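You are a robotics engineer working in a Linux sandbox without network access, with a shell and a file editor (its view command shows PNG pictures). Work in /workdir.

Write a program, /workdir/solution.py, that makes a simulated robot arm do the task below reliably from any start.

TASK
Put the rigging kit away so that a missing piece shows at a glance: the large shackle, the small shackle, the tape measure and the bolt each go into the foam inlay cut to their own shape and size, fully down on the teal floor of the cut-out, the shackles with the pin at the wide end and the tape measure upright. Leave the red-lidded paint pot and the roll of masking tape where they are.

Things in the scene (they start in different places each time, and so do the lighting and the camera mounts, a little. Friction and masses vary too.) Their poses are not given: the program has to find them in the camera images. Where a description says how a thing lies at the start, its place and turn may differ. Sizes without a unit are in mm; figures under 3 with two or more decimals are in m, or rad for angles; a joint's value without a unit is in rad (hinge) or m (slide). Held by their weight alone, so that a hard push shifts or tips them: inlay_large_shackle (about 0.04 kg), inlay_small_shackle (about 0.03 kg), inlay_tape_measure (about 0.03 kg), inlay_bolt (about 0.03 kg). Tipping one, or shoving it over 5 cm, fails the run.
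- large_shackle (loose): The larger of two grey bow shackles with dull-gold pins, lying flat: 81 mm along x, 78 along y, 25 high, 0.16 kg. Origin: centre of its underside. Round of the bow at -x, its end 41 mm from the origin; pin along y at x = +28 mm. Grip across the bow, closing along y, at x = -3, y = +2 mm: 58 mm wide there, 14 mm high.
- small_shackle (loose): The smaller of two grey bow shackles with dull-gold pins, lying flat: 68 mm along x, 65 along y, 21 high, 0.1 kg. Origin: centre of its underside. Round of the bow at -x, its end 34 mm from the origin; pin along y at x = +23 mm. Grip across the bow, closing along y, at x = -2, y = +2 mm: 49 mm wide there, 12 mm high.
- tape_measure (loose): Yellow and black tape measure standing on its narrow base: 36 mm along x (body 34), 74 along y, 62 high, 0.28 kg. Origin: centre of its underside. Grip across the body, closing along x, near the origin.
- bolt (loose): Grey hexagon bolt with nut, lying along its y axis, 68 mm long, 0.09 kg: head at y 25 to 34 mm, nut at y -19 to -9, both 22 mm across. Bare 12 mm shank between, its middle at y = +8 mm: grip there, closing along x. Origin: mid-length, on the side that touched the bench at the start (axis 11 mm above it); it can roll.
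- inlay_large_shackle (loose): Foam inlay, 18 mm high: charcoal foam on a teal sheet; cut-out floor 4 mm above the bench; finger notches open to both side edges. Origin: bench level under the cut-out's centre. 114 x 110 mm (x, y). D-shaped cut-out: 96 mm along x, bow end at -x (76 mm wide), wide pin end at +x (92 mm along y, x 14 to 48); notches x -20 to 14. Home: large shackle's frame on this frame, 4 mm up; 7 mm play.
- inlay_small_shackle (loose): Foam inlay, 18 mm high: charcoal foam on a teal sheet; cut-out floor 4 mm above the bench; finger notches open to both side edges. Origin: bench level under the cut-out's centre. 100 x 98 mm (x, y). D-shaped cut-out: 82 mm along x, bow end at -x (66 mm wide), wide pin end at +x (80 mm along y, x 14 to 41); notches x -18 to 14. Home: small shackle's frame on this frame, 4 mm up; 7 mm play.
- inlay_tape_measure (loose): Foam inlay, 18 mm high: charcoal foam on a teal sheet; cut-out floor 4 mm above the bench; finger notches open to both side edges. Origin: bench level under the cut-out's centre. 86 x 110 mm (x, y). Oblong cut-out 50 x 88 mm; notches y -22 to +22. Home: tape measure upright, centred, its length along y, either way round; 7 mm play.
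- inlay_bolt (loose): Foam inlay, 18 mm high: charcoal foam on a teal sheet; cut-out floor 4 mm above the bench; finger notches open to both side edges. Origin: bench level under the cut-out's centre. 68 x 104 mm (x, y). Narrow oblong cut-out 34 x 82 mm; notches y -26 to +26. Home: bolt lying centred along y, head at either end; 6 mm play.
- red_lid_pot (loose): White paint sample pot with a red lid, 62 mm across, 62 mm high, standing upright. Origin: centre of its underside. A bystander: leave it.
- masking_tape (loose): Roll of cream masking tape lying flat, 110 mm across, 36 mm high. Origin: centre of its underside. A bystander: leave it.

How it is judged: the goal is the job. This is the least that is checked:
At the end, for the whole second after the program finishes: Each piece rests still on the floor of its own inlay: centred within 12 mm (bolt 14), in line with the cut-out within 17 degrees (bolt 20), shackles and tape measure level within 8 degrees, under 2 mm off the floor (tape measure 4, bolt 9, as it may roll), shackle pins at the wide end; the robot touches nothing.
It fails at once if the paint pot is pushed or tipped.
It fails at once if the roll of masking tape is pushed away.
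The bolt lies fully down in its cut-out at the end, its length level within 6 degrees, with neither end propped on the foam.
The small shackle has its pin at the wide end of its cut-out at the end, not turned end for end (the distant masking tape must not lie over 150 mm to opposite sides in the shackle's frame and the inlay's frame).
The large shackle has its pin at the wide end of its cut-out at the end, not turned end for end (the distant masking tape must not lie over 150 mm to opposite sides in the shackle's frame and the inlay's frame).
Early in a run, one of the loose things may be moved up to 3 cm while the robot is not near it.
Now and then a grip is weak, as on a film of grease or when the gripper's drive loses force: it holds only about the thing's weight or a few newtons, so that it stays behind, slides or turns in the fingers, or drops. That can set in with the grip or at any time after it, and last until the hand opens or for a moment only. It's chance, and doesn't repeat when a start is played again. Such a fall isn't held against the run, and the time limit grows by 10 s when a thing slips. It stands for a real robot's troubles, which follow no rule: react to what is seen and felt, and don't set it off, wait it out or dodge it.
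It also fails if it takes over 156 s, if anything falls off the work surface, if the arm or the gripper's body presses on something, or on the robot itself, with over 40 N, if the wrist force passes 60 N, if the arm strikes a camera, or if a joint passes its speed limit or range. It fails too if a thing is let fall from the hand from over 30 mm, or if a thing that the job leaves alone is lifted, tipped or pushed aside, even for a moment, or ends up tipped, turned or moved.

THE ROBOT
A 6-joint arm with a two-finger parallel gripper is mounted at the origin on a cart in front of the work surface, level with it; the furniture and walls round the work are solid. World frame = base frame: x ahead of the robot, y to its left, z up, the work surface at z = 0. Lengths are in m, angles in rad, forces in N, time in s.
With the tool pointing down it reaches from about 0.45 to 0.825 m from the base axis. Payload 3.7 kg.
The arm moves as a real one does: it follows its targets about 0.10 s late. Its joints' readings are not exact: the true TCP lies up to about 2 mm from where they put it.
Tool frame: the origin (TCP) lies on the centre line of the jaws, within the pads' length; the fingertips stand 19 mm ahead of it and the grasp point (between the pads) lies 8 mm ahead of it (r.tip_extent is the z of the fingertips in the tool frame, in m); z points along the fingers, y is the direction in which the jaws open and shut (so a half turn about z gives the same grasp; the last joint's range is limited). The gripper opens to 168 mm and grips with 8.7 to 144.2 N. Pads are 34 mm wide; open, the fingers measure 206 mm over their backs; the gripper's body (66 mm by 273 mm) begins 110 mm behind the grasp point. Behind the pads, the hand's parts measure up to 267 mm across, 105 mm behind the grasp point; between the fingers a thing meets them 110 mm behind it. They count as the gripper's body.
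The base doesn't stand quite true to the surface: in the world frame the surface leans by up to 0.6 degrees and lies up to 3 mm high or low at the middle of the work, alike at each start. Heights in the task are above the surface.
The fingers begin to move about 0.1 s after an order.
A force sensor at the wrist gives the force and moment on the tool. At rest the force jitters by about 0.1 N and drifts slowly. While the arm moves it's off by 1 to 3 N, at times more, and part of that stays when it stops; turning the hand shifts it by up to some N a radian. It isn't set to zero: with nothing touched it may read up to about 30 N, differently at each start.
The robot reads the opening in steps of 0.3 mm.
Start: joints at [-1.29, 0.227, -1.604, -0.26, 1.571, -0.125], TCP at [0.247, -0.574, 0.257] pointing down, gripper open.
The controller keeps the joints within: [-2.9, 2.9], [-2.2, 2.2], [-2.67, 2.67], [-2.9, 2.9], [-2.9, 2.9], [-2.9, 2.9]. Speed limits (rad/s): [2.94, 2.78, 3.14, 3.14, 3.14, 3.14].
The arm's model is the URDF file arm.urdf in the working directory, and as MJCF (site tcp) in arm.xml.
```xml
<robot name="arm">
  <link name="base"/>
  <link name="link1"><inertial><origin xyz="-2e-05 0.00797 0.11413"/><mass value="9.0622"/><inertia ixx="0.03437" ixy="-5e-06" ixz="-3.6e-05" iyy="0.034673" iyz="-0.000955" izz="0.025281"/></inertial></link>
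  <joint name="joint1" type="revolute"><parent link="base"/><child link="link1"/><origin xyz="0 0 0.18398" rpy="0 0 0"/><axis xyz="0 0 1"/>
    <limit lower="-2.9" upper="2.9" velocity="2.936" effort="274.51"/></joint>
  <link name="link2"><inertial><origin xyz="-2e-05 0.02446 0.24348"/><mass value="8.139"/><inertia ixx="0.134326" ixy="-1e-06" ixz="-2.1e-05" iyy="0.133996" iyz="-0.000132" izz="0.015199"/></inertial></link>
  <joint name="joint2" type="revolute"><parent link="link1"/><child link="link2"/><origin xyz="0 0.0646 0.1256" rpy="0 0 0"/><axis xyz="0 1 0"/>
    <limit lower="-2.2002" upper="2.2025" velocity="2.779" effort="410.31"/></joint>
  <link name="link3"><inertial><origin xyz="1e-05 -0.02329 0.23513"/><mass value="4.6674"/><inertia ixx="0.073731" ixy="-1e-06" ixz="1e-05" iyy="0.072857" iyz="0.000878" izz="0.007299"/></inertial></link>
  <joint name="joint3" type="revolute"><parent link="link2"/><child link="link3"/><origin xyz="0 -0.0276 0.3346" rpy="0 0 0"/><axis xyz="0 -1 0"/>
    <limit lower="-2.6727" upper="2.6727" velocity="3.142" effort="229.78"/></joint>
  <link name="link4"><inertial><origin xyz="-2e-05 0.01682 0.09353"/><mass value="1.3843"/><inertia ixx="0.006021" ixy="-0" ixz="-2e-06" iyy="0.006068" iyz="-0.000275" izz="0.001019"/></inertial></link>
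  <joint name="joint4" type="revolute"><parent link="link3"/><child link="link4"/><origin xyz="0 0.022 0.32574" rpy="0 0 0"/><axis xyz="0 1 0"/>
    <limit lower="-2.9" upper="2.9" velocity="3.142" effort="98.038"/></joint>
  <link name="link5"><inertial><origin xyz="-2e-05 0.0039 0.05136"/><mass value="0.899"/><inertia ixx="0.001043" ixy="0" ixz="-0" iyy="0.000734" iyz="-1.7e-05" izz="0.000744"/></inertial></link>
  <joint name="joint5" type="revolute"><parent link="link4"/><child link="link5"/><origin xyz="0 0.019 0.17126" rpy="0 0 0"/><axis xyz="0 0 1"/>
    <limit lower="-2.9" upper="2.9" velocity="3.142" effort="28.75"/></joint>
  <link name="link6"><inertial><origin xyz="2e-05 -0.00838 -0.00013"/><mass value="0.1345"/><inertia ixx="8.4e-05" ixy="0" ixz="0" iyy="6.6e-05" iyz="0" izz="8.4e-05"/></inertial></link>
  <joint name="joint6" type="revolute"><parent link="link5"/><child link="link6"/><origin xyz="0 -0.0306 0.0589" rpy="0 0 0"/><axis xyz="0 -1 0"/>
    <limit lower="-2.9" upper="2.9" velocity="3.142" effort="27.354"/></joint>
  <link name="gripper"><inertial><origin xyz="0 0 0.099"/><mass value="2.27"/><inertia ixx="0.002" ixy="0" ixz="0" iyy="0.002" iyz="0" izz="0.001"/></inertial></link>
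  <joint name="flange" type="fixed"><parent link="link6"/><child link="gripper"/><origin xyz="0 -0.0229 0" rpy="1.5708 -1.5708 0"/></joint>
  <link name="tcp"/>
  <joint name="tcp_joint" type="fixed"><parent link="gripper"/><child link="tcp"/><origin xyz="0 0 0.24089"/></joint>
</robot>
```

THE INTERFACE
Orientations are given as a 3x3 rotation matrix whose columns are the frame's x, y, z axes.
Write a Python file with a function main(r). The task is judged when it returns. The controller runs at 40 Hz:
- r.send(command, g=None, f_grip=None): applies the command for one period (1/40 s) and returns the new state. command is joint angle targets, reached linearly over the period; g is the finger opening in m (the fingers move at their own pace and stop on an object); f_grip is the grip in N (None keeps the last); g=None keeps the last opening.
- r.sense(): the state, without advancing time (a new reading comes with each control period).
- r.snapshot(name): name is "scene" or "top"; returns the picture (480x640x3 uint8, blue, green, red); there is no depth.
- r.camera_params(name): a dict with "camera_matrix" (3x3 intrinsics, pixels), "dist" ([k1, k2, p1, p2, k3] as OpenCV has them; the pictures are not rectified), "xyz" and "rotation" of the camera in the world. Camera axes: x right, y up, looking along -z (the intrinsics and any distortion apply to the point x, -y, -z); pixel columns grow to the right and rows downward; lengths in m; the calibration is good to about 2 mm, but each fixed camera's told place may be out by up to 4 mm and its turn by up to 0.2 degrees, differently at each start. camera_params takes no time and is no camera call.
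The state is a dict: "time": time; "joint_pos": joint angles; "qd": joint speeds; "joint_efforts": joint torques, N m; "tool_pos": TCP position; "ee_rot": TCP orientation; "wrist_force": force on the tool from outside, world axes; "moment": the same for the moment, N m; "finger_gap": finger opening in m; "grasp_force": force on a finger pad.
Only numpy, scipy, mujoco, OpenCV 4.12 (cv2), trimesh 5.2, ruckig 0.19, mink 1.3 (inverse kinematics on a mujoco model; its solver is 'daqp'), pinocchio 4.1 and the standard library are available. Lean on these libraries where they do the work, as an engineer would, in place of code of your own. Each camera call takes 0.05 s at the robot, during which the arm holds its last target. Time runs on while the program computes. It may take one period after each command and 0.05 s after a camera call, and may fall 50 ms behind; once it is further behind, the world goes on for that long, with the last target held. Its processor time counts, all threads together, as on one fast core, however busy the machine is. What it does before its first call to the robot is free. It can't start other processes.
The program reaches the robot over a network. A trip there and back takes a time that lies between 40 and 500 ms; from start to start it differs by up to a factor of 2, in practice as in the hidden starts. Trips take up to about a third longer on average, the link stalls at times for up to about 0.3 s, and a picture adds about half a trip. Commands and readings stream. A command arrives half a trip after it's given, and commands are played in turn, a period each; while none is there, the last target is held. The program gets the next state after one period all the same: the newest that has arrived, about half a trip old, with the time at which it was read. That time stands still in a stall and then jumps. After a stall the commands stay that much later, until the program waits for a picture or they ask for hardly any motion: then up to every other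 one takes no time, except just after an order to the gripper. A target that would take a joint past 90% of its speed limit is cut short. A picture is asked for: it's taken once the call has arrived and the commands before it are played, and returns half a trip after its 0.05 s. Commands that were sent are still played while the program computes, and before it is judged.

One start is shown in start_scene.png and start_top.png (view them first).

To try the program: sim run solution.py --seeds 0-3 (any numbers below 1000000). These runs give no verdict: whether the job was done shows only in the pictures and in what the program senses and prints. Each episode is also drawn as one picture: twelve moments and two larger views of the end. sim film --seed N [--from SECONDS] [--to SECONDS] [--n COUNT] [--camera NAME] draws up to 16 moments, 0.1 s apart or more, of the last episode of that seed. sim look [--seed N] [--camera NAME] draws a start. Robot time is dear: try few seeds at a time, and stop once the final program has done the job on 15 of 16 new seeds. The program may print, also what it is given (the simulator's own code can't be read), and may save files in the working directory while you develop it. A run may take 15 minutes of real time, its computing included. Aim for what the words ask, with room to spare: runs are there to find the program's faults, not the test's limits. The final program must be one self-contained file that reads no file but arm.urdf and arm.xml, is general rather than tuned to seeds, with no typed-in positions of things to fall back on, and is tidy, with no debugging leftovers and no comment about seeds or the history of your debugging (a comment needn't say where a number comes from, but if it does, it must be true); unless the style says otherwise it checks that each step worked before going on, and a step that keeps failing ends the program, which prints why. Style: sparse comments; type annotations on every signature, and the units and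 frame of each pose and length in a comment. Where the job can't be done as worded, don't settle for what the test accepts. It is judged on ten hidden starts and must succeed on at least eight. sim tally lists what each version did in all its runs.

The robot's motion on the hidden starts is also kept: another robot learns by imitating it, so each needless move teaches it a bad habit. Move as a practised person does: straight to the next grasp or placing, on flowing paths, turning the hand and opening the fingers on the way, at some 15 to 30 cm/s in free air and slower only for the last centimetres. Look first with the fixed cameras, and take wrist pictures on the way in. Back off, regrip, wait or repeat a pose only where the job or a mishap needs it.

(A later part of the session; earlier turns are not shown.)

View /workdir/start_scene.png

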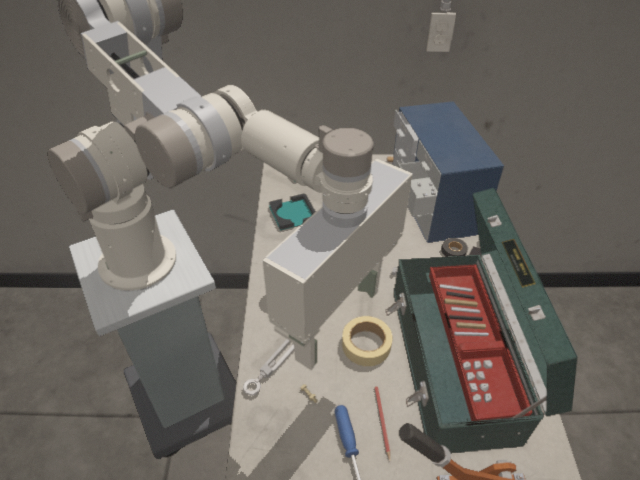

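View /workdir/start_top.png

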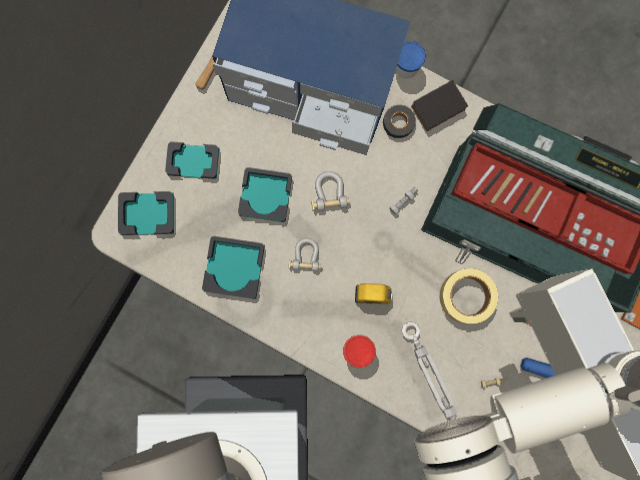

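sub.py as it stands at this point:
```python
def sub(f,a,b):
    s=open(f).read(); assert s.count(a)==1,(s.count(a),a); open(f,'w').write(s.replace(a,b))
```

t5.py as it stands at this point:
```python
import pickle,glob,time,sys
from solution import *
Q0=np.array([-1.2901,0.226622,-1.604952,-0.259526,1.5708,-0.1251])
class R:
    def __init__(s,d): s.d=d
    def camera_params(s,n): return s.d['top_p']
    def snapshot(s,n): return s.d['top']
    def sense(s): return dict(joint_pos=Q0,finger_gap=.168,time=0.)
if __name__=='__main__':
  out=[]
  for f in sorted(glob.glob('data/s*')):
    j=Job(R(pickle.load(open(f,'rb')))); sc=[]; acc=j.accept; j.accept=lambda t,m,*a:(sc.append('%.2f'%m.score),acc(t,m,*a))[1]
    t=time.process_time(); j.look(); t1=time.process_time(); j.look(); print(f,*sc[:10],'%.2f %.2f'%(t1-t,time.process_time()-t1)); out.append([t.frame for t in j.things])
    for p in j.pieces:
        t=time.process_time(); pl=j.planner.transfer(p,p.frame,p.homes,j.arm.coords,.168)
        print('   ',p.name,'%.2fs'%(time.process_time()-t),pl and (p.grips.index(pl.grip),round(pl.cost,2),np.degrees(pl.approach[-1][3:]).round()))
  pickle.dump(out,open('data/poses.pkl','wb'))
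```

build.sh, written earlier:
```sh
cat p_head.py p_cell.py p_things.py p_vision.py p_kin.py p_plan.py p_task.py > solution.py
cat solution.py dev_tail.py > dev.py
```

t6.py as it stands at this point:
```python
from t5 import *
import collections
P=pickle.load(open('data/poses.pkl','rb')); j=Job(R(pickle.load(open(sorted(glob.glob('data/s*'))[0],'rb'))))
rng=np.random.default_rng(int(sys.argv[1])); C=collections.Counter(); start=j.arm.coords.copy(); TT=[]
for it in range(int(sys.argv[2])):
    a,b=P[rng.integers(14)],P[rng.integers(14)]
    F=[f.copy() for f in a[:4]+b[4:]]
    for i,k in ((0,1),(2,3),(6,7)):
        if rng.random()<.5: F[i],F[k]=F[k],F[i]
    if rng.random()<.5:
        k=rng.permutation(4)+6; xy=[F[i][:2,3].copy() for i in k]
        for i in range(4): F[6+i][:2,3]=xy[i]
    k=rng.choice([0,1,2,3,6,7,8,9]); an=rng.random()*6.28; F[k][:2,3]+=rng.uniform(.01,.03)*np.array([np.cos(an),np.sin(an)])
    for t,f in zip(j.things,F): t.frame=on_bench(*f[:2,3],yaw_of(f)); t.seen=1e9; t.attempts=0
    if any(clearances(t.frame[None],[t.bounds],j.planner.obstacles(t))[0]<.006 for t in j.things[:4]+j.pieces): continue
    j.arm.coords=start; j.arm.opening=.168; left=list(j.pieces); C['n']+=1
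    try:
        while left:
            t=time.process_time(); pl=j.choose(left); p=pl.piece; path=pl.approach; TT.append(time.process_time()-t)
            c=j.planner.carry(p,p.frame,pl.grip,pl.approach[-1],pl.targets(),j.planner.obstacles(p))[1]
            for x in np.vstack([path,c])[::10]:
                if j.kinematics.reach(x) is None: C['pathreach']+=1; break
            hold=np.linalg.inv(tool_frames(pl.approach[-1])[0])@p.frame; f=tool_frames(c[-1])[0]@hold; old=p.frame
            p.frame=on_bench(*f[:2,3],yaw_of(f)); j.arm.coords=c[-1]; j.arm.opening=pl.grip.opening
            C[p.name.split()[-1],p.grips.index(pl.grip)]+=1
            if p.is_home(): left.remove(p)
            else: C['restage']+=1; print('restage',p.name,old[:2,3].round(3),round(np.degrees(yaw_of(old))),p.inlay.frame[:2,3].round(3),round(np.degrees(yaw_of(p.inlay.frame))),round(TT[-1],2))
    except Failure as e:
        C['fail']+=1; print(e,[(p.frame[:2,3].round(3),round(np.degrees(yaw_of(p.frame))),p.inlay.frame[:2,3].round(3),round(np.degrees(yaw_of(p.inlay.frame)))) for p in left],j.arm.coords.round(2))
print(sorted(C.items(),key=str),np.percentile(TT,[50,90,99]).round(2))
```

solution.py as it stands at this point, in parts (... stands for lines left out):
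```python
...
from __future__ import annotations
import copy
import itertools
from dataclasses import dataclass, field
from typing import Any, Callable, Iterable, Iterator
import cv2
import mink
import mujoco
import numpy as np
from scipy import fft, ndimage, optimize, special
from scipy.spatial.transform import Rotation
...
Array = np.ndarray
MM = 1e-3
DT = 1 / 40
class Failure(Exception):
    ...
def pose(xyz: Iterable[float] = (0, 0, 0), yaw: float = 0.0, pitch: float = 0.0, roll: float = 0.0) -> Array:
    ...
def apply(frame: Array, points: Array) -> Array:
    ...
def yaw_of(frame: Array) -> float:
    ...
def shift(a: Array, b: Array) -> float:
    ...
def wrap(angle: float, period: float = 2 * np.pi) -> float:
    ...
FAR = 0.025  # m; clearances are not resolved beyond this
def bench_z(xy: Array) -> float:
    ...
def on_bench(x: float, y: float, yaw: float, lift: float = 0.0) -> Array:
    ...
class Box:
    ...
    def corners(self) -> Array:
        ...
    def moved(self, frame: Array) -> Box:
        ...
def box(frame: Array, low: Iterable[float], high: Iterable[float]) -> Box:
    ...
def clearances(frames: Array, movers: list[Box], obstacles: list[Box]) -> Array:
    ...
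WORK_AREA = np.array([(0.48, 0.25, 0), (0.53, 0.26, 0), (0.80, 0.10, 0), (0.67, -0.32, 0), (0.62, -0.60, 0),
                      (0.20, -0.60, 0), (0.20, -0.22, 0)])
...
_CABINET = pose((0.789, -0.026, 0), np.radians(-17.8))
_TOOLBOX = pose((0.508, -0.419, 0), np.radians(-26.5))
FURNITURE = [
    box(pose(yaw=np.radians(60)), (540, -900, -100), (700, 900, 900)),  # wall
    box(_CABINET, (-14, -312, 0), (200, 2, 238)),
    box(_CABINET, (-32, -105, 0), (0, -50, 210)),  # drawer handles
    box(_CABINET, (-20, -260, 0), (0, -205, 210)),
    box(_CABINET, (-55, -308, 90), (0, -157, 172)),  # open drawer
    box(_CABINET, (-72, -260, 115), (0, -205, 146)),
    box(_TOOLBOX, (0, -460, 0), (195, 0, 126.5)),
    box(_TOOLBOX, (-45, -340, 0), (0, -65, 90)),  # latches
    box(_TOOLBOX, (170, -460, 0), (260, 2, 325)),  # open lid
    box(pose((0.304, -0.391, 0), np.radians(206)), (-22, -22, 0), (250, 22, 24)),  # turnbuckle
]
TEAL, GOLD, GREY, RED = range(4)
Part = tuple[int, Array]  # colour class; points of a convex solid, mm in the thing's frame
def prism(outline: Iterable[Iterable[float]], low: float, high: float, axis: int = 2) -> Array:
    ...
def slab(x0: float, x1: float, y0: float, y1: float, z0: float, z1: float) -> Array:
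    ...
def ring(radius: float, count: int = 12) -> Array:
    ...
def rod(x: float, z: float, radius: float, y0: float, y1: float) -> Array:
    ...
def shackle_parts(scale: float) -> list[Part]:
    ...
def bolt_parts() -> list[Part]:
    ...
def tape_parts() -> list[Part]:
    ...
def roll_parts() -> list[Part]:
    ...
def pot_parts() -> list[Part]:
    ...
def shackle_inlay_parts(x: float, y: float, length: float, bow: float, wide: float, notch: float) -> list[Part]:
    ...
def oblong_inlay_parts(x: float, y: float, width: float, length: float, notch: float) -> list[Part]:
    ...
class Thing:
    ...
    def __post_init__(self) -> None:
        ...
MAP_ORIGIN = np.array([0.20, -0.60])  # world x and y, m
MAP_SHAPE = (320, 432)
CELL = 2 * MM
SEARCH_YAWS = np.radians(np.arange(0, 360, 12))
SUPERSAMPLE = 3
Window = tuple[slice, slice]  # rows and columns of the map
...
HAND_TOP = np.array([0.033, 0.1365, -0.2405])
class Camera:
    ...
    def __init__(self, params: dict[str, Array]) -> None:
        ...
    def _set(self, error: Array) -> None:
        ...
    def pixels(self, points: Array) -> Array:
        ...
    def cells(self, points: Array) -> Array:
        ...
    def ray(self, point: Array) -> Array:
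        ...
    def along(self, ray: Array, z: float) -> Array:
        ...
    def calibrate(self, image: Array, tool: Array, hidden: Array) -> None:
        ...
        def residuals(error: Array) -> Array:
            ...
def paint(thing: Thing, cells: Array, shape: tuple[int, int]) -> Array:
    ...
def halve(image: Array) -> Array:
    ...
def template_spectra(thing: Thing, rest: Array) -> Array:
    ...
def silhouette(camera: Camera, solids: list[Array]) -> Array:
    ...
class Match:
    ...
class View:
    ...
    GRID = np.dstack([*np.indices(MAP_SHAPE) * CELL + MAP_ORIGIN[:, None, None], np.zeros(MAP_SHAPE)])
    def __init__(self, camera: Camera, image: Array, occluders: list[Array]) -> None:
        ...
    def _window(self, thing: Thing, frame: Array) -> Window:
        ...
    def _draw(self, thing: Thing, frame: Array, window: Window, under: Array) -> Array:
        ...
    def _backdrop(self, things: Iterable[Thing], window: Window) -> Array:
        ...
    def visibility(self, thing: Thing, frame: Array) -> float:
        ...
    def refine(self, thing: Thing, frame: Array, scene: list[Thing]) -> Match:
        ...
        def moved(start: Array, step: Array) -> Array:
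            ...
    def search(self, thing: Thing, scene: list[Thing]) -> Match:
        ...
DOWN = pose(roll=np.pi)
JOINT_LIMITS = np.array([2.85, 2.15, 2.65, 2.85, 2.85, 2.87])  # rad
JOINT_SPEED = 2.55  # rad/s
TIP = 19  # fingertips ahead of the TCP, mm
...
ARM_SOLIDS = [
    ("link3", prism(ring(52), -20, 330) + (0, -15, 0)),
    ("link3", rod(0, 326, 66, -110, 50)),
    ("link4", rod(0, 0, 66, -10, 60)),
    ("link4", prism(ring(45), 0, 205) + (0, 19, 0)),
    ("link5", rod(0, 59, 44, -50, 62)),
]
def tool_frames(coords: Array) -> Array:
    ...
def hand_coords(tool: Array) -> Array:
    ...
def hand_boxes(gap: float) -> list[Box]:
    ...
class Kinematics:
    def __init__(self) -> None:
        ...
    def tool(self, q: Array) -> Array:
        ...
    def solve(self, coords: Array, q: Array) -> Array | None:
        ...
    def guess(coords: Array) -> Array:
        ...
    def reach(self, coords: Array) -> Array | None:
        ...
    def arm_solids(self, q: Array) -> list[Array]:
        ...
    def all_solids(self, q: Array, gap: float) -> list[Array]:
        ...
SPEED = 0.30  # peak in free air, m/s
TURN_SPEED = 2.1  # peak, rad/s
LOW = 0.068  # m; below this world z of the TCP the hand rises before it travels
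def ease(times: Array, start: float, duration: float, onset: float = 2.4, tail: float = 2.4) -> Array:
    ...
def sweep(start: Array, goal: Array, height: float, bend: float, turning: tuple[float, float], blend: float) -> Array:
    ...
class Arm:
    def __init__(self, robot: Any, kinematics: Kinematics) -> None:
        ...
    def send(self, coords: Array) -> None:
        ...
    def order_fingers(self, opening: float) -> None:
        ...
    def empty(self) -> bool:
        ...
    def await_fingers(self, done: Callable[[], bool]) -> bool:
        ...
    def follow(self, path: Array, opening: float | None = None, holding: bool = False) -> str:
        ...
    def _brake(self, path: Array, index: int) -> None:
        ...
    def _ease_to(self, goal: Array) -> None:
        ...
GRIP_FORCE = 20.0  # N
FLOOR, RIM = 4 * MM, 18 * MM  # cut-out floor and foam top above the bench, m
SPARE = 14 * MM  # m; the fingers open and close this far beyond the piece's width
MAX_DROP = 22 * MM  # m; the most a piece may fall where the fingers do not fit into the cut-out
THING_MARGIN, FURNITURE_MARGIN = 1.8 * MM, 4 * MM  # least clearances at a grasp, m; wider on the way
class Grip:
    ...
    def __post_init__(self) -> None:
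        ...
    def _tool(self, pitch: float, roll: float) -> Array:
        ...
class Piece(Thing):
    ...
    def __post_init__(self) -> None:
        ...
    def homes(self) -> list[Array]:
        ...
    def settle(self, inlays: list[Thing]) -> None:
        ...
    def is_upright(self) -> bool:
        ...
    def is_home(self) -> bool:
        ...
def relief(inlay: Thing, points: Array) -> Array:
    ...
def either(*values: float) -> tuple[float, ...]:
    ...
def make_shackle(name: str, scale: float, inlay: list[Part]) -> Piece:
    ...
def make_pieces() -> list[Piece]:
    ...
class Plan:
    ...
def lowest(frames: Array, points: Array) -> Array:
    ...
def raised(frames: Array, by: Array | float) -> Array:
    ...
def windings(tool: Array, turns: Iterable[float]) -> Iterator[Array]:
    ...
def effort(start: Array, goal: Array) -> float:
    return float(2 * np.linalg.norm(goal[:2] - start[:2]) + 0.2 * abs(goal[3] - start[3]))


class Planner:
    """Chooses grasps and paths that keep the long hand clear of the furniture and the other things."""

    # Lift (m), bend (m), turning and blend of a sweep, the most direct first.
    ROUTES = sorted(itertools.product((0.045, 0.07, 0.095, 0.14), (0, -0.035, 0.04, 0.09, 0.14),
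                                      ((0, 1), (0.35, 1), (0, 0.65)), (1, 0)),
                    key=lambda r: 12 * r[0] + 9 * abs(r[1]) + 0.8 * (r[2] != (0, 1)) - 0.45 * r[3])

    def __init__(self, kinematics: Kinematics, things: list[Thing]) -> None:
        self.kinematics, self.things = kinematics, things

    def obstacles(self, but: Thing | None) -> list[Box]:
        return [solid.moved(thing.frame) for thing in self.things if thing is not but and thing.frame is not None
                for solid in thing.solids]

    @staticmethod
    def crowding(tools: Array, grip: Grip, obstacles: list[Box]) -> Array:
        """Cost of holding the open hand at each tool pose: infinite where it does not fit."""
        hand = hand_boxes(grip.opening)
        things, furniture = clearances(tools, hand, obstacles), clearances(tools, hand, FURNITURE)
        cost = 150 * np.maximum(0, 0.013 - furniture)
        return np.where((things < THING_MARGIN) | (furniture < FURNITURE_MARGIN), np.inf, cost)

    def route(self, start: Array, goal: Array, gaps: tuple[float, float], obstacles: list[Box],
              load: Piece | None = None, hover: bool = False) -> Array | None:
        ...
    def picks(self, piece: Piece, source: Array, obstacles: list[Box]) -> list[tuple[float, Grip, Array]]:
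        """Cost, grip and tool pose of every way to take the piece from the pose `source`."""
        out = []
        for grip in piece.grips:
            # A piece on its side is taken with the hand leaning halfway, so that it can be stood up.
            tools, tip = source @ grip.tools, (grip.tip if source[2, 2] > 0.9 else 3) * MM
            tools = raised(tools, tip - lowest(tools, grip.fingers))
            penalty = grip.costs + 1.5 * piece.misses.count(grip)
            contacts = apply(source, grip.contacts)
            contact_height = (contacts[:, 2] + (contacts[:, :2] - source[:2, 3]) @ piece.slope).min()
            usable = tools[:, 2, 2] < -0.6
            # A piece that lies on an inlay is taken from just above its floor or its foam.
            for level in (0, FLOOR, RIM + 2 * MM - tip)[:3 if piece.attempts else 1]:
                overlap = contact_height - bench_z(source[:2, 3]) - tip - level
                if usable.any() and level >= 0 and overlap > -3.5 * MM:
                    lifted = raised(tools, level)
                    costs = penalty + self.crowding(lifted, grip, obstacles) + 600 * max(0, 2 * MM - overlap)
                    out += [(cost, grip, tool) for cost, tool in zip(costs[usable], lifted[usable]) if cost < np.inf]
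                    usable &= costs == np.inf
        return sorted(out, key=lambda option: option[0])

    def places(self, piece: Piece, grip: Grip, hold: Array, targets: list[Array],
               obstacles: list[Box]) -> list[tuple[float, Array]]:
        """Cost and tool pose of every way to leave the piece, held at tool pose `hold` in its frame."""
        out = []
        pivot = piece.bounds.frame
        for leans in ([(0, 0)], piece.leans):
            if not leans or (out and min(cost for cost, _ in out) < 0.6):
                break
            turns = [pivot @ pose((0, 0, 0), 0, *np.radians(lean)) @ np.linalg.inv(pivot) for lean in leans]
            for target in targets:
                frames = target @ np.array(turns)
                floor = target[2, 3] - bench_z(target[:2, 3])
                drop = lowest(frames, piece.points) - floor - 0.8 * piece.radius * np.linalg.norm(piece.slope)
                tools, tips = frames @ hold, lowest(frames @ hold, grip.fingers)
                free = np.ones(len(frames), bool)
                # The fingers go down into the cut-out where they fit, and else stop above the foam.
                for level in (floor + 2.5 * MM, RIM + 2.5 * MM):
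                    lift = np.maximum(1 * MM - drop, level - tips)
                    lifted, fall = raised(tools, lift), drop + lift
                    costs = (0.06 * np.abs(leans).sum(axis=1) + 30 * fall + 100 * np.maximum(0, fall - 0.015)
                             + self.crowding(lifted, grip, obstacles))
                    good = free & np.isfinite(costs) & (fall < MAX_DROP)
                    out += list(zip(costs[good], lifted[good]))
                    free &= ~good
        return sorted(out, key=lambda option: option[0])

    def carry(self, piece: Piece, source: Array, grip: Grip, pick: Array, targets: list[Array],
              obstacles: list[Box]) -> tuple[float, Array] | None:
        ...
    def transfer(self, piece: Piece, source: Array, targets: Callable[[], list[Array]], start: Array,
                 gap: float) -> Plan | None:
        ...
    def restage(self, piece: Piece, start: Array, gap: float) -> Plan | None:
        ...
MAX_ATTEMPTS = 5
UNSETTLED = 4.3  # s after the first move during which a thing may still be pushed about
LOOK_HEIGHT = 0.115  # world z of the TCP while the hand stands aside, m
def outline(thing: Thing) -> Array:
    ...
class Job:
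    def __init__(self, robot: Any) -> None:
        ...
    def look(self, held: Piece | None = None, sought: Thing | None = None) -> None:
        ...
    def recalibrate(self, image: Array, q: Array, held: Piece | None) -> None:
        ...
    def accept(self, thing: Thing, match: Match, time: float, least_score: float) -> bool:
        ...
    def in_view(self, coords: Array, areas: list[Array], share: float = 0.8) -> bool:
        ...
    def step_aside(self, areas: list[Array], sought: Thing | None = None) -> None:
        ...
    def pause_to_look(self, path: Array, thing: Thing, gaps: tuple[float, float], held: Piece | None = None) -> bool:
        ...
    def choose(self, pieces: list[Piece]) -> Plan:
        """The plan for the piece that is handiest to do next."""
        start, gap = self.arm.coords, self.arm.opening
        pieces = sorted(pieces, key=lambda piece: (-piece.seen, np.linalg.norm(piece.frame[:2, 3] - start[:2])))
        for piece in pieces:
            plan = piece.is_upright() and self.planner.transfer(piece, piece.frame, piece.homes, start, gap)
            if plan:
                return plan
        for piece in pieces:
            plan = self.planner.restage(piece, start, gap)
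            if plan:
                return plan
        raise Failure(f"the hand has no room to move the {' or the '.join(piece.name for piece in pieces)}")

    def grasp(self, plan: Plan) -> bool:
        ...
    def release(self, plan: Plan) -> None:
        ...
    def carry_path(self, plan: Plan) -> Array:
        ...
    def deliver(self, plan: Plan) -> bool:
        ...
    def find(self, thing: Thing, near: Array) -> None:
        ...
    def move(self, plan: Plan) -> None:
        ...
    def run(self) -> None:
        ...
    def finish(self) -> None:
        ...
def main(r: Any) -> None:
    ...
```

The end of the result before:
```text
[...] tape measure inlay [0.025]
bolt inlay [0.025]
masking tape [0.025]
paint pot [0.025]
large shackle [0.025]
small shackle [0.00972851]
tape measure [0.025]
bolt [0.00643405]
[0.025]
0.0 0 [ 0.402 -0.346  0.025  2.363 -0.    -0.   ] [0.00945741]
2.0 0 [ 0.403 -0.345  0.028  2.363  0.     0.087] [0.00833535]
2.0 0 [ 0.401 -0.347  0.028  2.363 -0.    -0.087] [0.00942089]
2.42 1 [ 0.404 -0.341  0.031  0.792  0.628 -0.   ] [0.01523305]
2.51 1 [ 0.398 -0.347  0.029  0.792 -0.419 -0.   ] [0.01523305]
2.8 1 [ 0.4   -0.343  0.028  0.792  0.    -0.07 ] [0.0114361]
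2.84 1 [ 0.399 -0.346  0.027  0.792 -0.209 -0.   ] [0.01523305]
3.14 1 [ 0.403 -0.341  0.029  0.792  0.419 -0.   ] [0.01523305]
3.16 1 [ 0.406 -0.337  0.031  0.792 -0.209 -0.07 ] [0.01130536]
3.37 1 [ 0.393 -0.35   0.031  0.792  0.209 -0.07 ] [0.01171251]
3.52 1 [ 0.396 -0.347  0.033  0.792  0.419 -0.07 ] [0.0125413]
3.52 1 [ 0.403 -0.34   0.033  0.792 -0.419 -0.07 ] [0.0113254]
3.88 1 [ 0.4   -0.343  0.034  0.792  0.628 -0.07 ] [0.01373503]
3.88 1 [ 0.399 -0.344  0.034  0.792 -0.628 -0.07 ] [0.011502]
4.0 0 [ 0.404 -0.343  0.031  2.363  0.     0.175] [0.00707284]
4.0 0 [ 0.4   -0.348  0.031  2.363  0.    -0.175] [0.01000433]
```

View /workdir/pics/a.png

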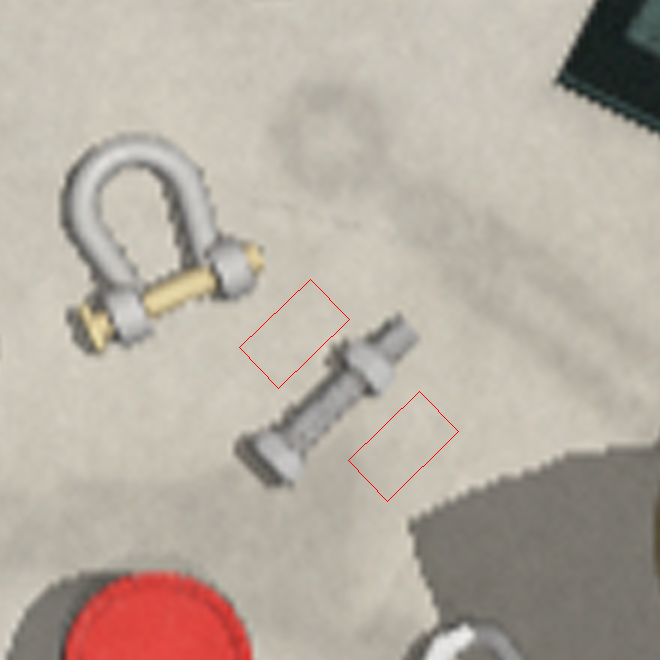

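```bash
cd /workdir && sim film --seed 101 --from 2.2 --to 3.4 --n 4 --camera top; sim film --seed 101 --from 2.2 --to 3.4 --n 4 --camera scene;  python - <<'E'
import cv2,numpy as np,glob
for f in sorted(glob.glob('pics/part_*_101.png')): print(f,cv2.imread(f).shape)
a=cv2.imread('pics/film_68_101.png')
cv2.imwrite('pics/a.png',np.hstack([cv2.resize(a[860:1000,290:430],None,fx=5,fy=5,interpolation=2),cv2.resize(a[870:1010,830:970],None,fx=5,fy=5,interpolation=2)]))
E
```

View /workdir/pics/a.png

```text
picture: /workdir/pics/part_6_101.png
picture: /workdir/pics/part_7_101.png
pics/part_4_101.png (675, 1200, 3)
pics/part_5_101.png (900, 1200, 3)
pics/part_6_101.png (900, 1200, 3)
pics/part_7_101.png (900, 1200, 3)
```

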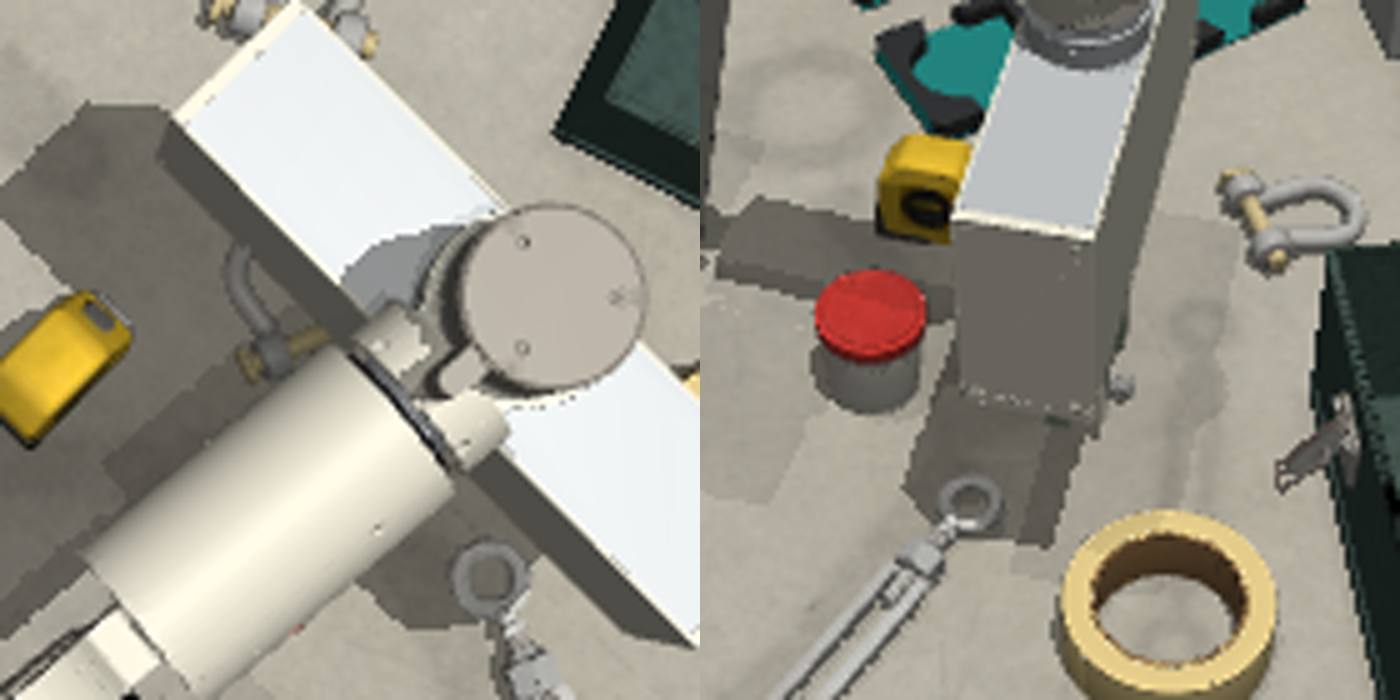

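```bash
cd /workdir && python - <<'E'
import cv2,numpy as np,glob
a=cv2.imread('pics/part_6_101.png'); b=cv2.imread('pics/part_7_101.png')
def row(a,y0,x0,g): return np.hstack([cv2.resize(np.clip(a[y+y0:y+y0+110,x+x0:x+x0+110]*g,0,255).astype(np.uint8),None,fx=4,fy=4,interpolation=2) for y in (0,450) for x in (0,600)])
cv2.imwrite('pics/a.png',np.vstack([row(a,205,305,1.3),row(b,215,250,1.3)]))
E
```

View /workdir/pics/a.png

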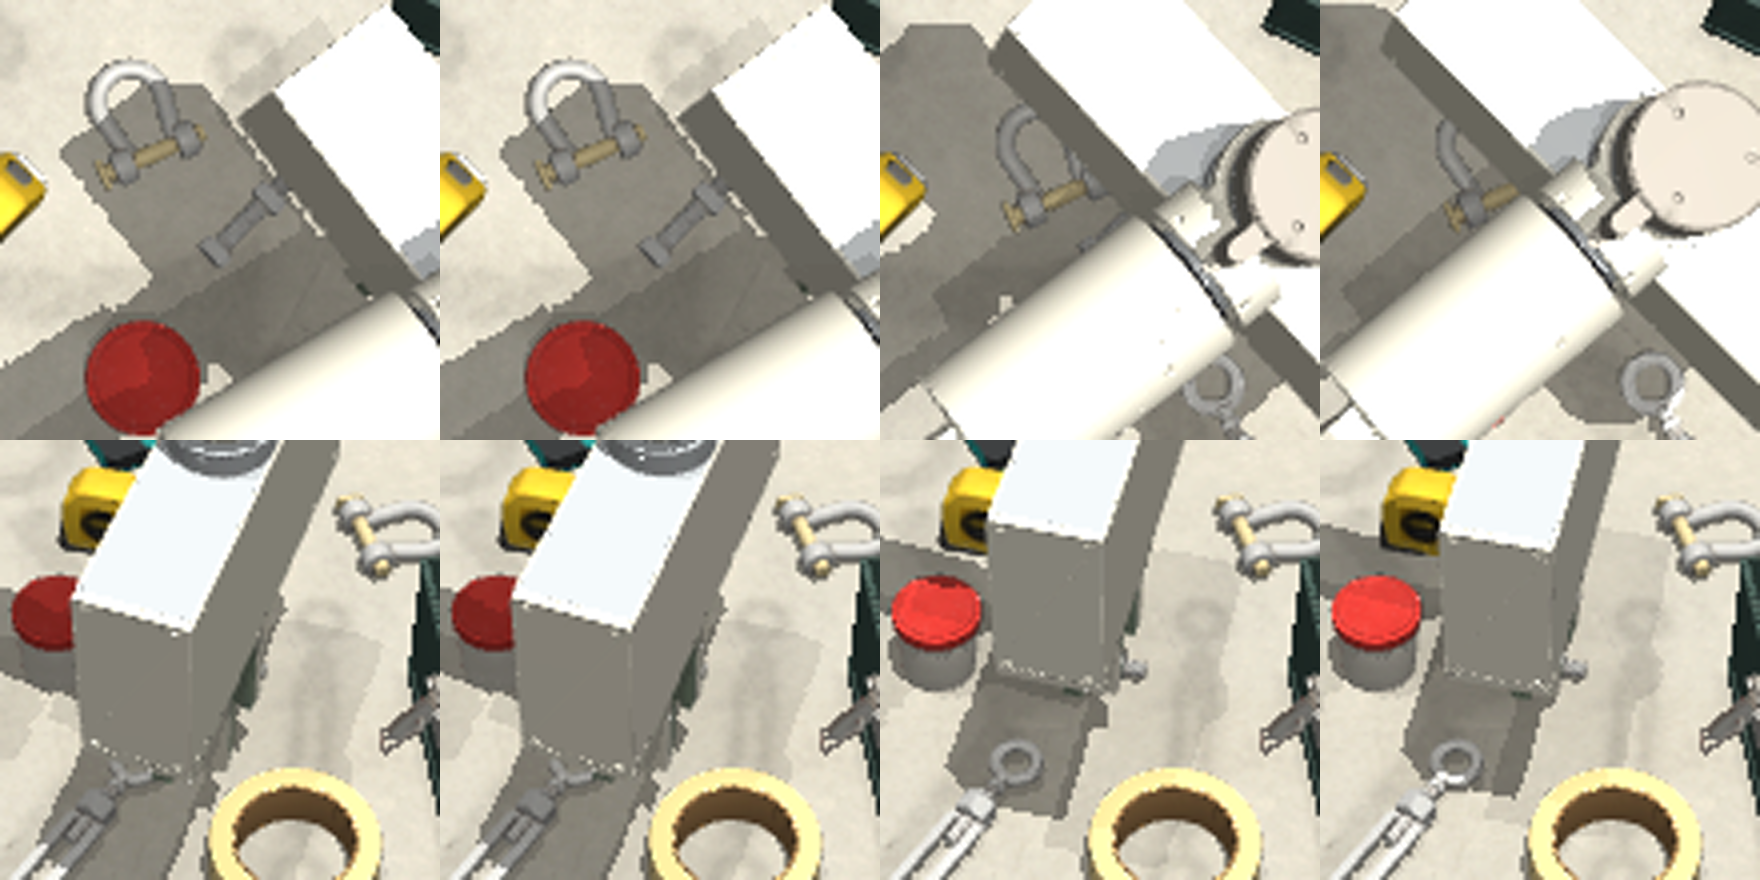

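```bash
cd /workdir && export OMP_NUM_THREADS=1; python - <<'E'
from sub import sub
sub('p_plan.py',"""        self.kinematics, self.things = kinematics, things
""","""        self.kinematics, self.things = kinematics, things
        self.room = FAR  # clearance wanted between the fingers and the neighbours of the piece they take, m
""")
sub('p_plan.py',"""    def crowding(tools: Array, grip: Grip, obstacles: list[Box]) -> Array:""","""    def crowding(tools: Array, grip: Grip, obstacles: list[Box], room: float = THING_MARGIN) -> Array:""")
sub('p_plan.py',"cost = 150 * np.maximum(0, 0.013 - furniture)","cost = 2 * np.maximum(0, 1 - furniture / 0.013) + 3 * np.maximum(0, 1 - things / room)")
sub('p_plan.py',"""                    costs = penalty + self.crowding(lifted, grip, obstacles) + 600 * max(0, 2 * MM - overlap)
""","""                    costs = penalty + self.crowding(lifted, grip, obstacles, self.room) + 600 * max(0, 2 * MM - overlap)
""")
sub('p_plan.py',"""    def places(self""","""    def trouble(self, piece: Piece, start: Array) -> float:
        \"\"\"Rough cost of fetching the piece with the hand at coordinates `start`.\"\"\"
        costs = [cost for cost, _, _ in self.picks(piece, piece.frame, self.obstacles(piece))]
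        return min(costs, default=np.inf) + 4 * float(np.linalg.norm(piece.frame[:2, 3] - start[:2]))

    def places(self""")
sub('p_task.py',"""        pieces = sorted(pieces, key=lambda piece: (-piece.seen, np.linalg.norm(piece.frame[:2, 3] - start[:2])))
""","""        # While a neighbour may yet be pushed under the fingers, a grasp with room round it is best.
        self.planner.room = FAR if self.robot.sense()["time"] < self.settled else 6 * MM
        pieces = sorted(pieces, key=lambda piece: (-piece.seen, self.planner.trouble(piece, start)))
""")
E
sh build.sh; awk 'length>120{print FILENAME": "FNR": "length}' solution.py
cat > t14.py <<'E'
from t5 import *
P=pickle.load(open('data/poses.pkl','rb')); j=Job(R(pickle.load(open(sorted(glob.glob('data/s*'))[0],'rb'))))
for F in P:
    for t,f in zip(j.things,F): t.frame=f; t.seen=0
    t=time.process_time(); [j.planner.trouble(p,j.arm.coords) for p in j.pieces]; t1=time.process_time(); pl=j.choose(j.pieces); p=pl.piece
    print(p.name,p.frame[:2,3].round(2),p.grips.index(pl.grip),np.degrees(pl.approach[-1][3:]).round(),clearances(tool_frames(pl.approach[-1]),hand_boxes(pl.grip.opening),j.planner.obstacles(p)).round(3),'%.2f %.2f'%(t1-t,time.process_time()-t1))
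E
python t14.py; sed -i 's/j.arm.coords=start;/j.settled=np.inf; j.arm.coords=start;/; s/path=pl.approach;/path=pl.approach; j.settled=-1;/' t6.py; for i in 1 2 3; do python t6.py $i 100 > data/o$i.txt & done; wait; cat data/o?.txt | grep -v '0.419 -0.428\|0.419, -0.428' | cut -c1-600
```

```text
small shackle [ 0.45 -0.23] 4 [-98.   0.   0.] [0.025] 0.02 0.06
small shackle [ 0.38 -0.19] 4 [-99.   0.   0.] [0.025] 0.02 0.06
bolt [ 0.39 -0.2 ] 0 [-65.   0.   0.] [0.025] 0.02 0.03
tape measure [ 0.39 -0.19] 0 [-69.  24.   0.] [0.025] 0.02 0.09
large shackle [ 0.44 -0.37] 2 [-26.  10.   0.] [0.025] 0.02 0.12
tape measure [ 0.38 -0.31] 0 [-93.   0.   0.] [0.025] 0.02 0.04
small shackle [ 0.4  -0.41] 5 [-69.  -6.  -0.] [0.025] 0.02 0.04
tape measure [ 0.38 -0.31] 1 [ 19. -10.  -0.] [0.025] 0.02 0.05
bolt [ 0.44 -0.19] 0 [-59.   0.   0.] [0.025] 0.02 0.04
bolt [ 0.36 -0.31] 0 [-73.   0.   0.] [0.025] 0.02 0.05
small shackle [ 0.32 -0.29] 0 [-157.    0.   -0.] [0.025] 0.02 0.05
bolt [ 0.4  -0.38] 0 [-46.   0.   0.] [0.025] 0.02 0.03
bolt [ 0.46 -0.31] 0 [-81.   0.   0.] [0.022] 0.02 0.04
tape measure [ 0.4  -0.18] 0 [-66.   0.   0.] [0.025] 0.02 0.04
restage large shackle [ 0.612 -0.247] 151 [0.703 0.064] -11 0.95
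the hand has no room to move the tape measure [(array([ 0.612, -0.247]), 24, array([ 0.623, -0.06 ]), -1)] [ 0.65  0.08  0.04  0.02  0.   -0.  ]
restage tape measure [ 0.556 -0.301] 19 [0.562 0.149] 174 0.09
restage large shackle [ 0.612 -0.247] 151 [0.499 0.099] -10 0.68
restage large shackle [ 0.629 -0.36 ] -174 [0.682 0.04 ] 2 0.31
[('fail', 4), ('n', 82), ('restage', 5), (('bolt', 0), 57), (('bolt', 1), 25), (('measure', 0), 49), (('measure', 1), 34), (('shackle', 0), 18), (('shackle', 1), 1), (('shackle', 10), 1), (('shackle', 2), 12), (('shackle', 3), 11), (('shackle', 4), 50), (('shackle', 5), 16), (('shackle', 6), 11), (('shackle', 7), 4), (('shackle', 8), 30), (('shackle', 9), 10)] [0.05 0.2  0.48]
restage large shackle [ 0.612 -0.247] 151 [0.654 0.071] -3 0.53
the hand has no room to move the tape measure [(array([ 0.612, -0.247]), 24, array([ 0.659, -0.113]), 7)] [ 0.63  0.05  0.04  0.    0.   -0.  ]
the hand has no room to move the tape measure [(array([ 0.612, -0.247]), 24, array([0.562, 0.149]), 174)] [ 0.46 -0.04  0.04  0.14  0.   -0.  ]
restage large shackle [ 0.627 -0.28 ] -152 [ 0.639 -0.077] -5 0.2
restage large shackle [ 0.627 -0.237] 151 [0.703 0.064] -11 0.67
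restage large shackle [ 0.612 -0.247] 151 [ 0.469 -0.041] -10 0.27
[('fail', 3), ('n', 81), ('restage', 4), (('bolt', 0), 60), (('bolt', 1), 21), (('measure', 0), 41), (('measure', 1), 38), (('shackle', 0), 17), (('shackle', 1), 3), (('shackle', 10), 3), (('shackle', 2), 10), (('shackle', 3), 13), (('shackle', 4), 45), (('shackle', 5), 18), (('shackle', 6), 8), (('shackle', 7), 7), (('shackle', 8), 27), (('shackle', 9), 14)] [0.04 0.14 0.52]
restage large shackle [ 0.568 -0.286] 151 [0.703 0.064] -11 0.49
restage small shackle [ 0.612 -0.247] 151 [ 0.484 -0.021] -11 0.28
restage small shackle [ 0.568 -0.286] 151 [0.682 0.04 ] 2 0.28
the hand has no room to move the tape measure [(array([ 0.612, -0.247]), 24, array([0.642, 0.098]), -3)] [ 0.62 -0.06  0.04 -0.01 -0.12 -0.  ]
[('fail', 4), ('n', 85), ('restage', 3), (('bolt', 0), 69), (('bolt', 1), 16), (('measure', 0), 59), (('measure', 1), 25), (('shackle', 0), 19), (('shackle', 1), 1), (('shackle', 10), 1), (('shackle', 2), 16), (('shackle', 3), 5), (('shackle', 4), 47), (('shackle', 5), 20), (('shackle', 6), 15), (('shackle', 7), 3), (('shackle', 8), 27), (('shackle', 9), 16)] [0.05 0.13 0.33]
```

```bash
cd /workdir && md5sum solution.py; sim run solution.py --seeds 101,104-107 | grep -v drawn | cut -c1-200
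```

```text
2610df74364136bde9611fe73e42fc16  solution.py
seed 101: ran (41.39 s, 2.67 s of it while the program computed)
  peaks (forces smoothed over 0.04 s; joint_speed as a share of its limit): {'wrist_N': 4.43, 'joint_speed': 0.62}
  printed:
    all four pieces are in their inlays
seed 104: ran (41.13 s, 3.52 s of it while the program computed)
  peaks (forces smoothed over 0.04 s; joint_speed as a share of its limit): {'wrist_N': 7.79, 'joint_speed': 0.7}
  printed:
    all four pieces are in their inlays
seed 105: ran (32.77 s, 1.44 s of it while the program computed)
  peaks (forces smoothed over 0.04 s; joint_speed as a share of its limit): {'wrist_N': 7.12, 'joint_speed': 0.72}
  printed:
    all four pieces are in their inlays
seed 106: ran (41.88 s, 3.83 s of it while the program computed)
  peaks (forces smoothed over 0.04 s; joint_speed as a share of its limit): {'wrist_N': 6.65, 'joint_speed': 0.73}
  printed:
    all four pieces are in their inlays
seed 107: ran (35.42 s, 2.49 s of it while the program computed)
  peaks (forces smoothed over 0.04 s; joint_speed as a share of its limit): {'wrist_N': 6.37, 'joint_speed': 0.66}
  printed:
    all four pieces are in their inlays
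5 run
```

```bash
cd /workdir && ls -t pics | head -6
```

```bash
cd /workdir && for s in 101 104 106; do sim film --seed $s --n 16 --camera top; done
```

```text
film_73_107.png
film_73_106.png
film_73_105.png
film_73_104.png
film_73_101.png
a.png
```

```text
picture: /workdir/pics/part_8_101.png
picture: /workdir/pics/part_9_104.png
picture: /workdir/pics/part_10_106.png
```

View /workdir/pics/part_8_101.png

View /workdir/pics/part_9_104.png

View /workdir/pics/part_10_106.png

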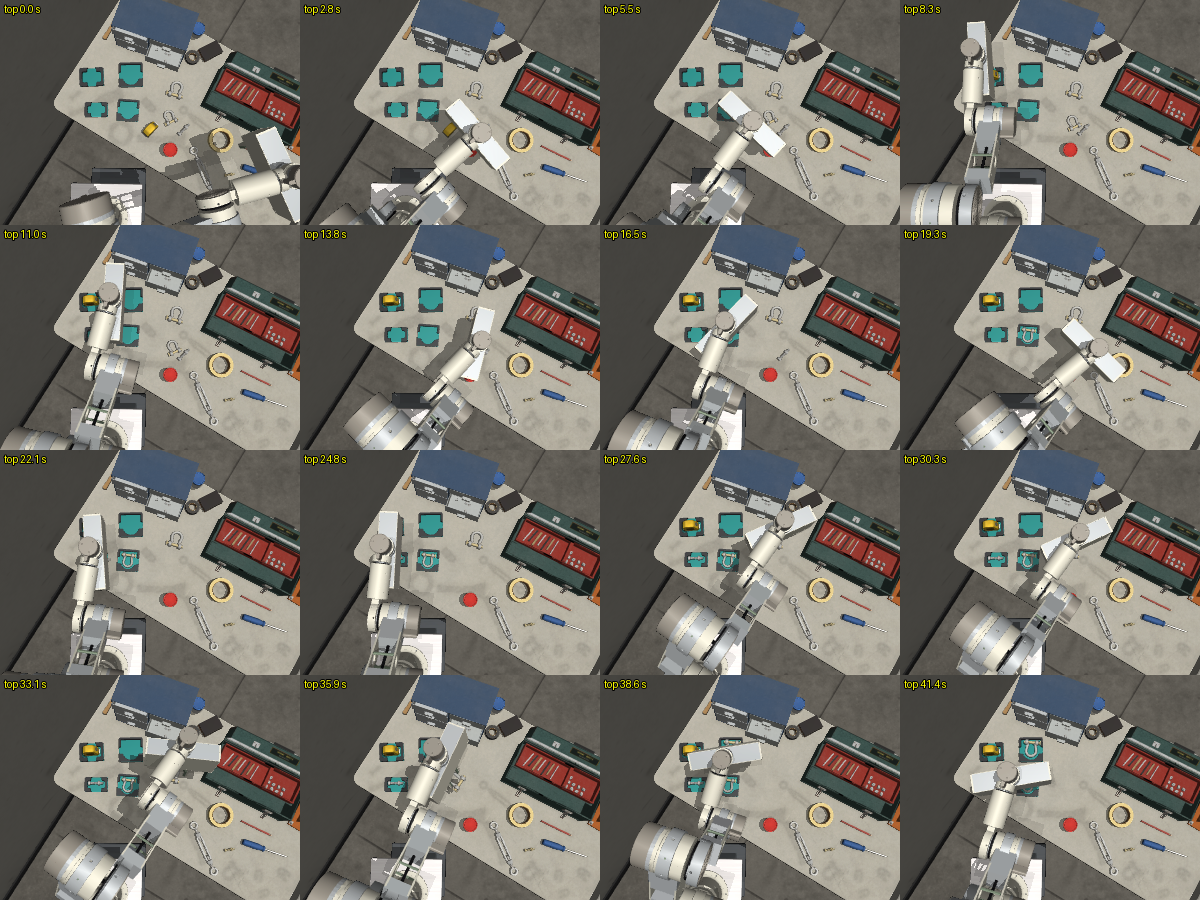

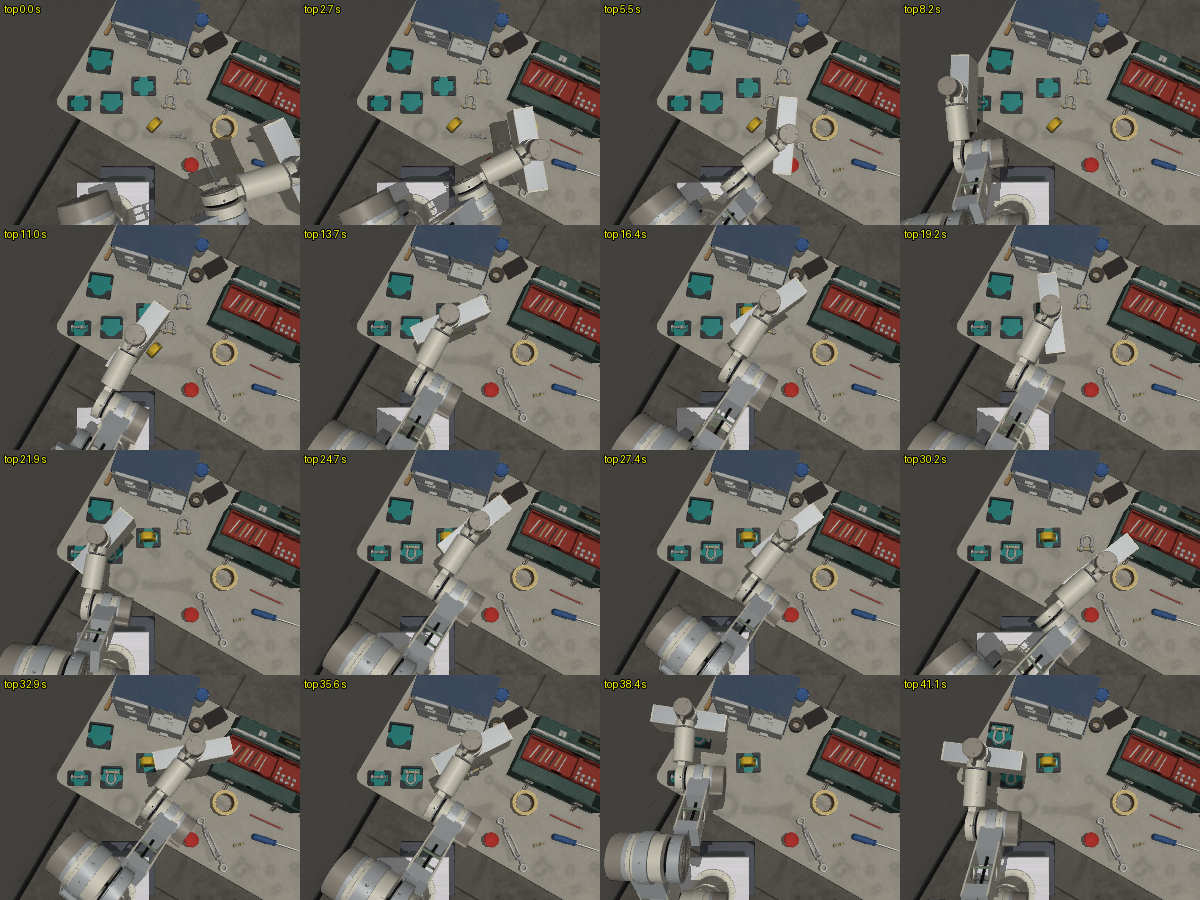

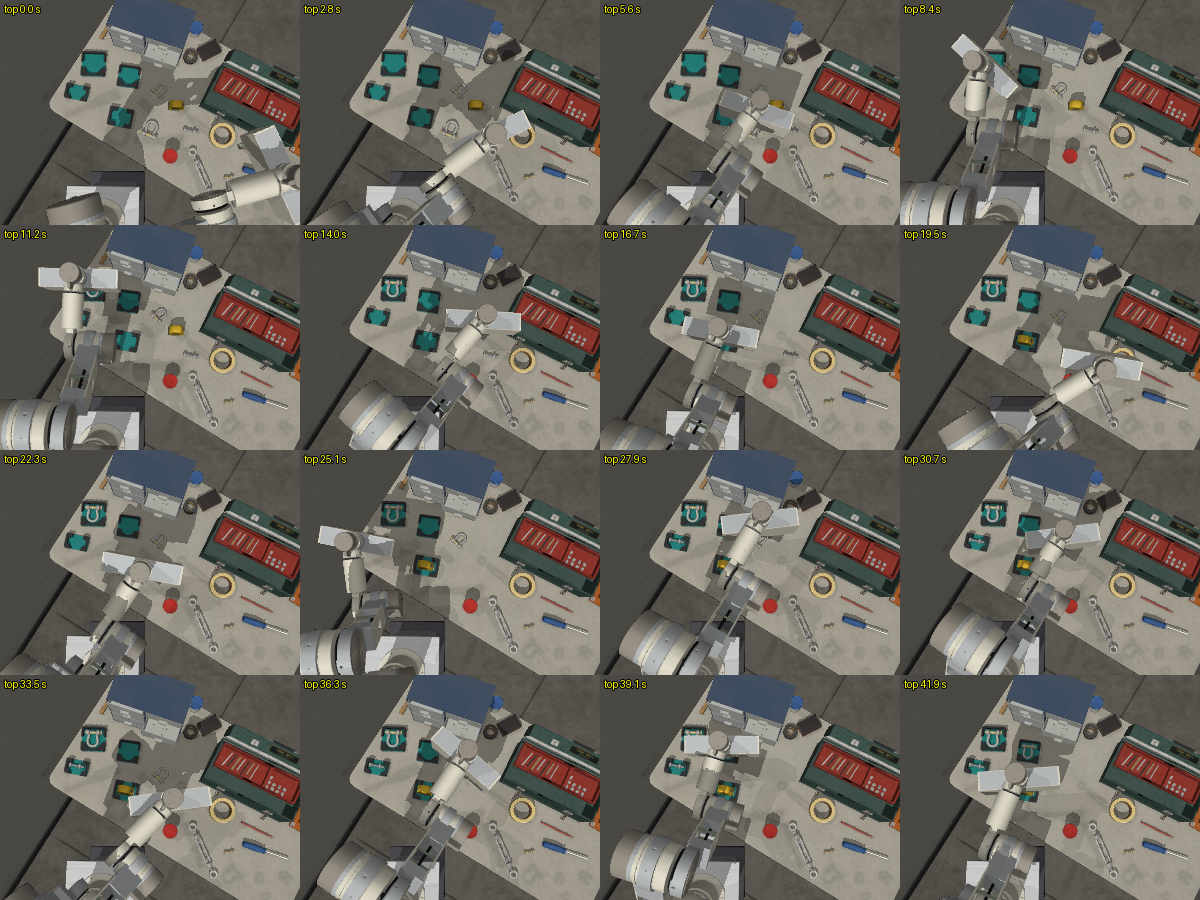

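```bash
cd /workdir && cat > grab.py <<'E'
import pickle
def main(r):
    p=r.camera_params('top'); pickle.dump(dict(top=r.snapshot('top'),top_p=p),open('data/s_%.5f.pkl'%p['xyz'][0],'wb')); print('%.5f'%p['xyz'][0])
E
sim run grab.py --seeds 101,104,106 | grep -v drawn | grep '^    '
```

```text
    0.31625
    0.31091
    0.30180
```

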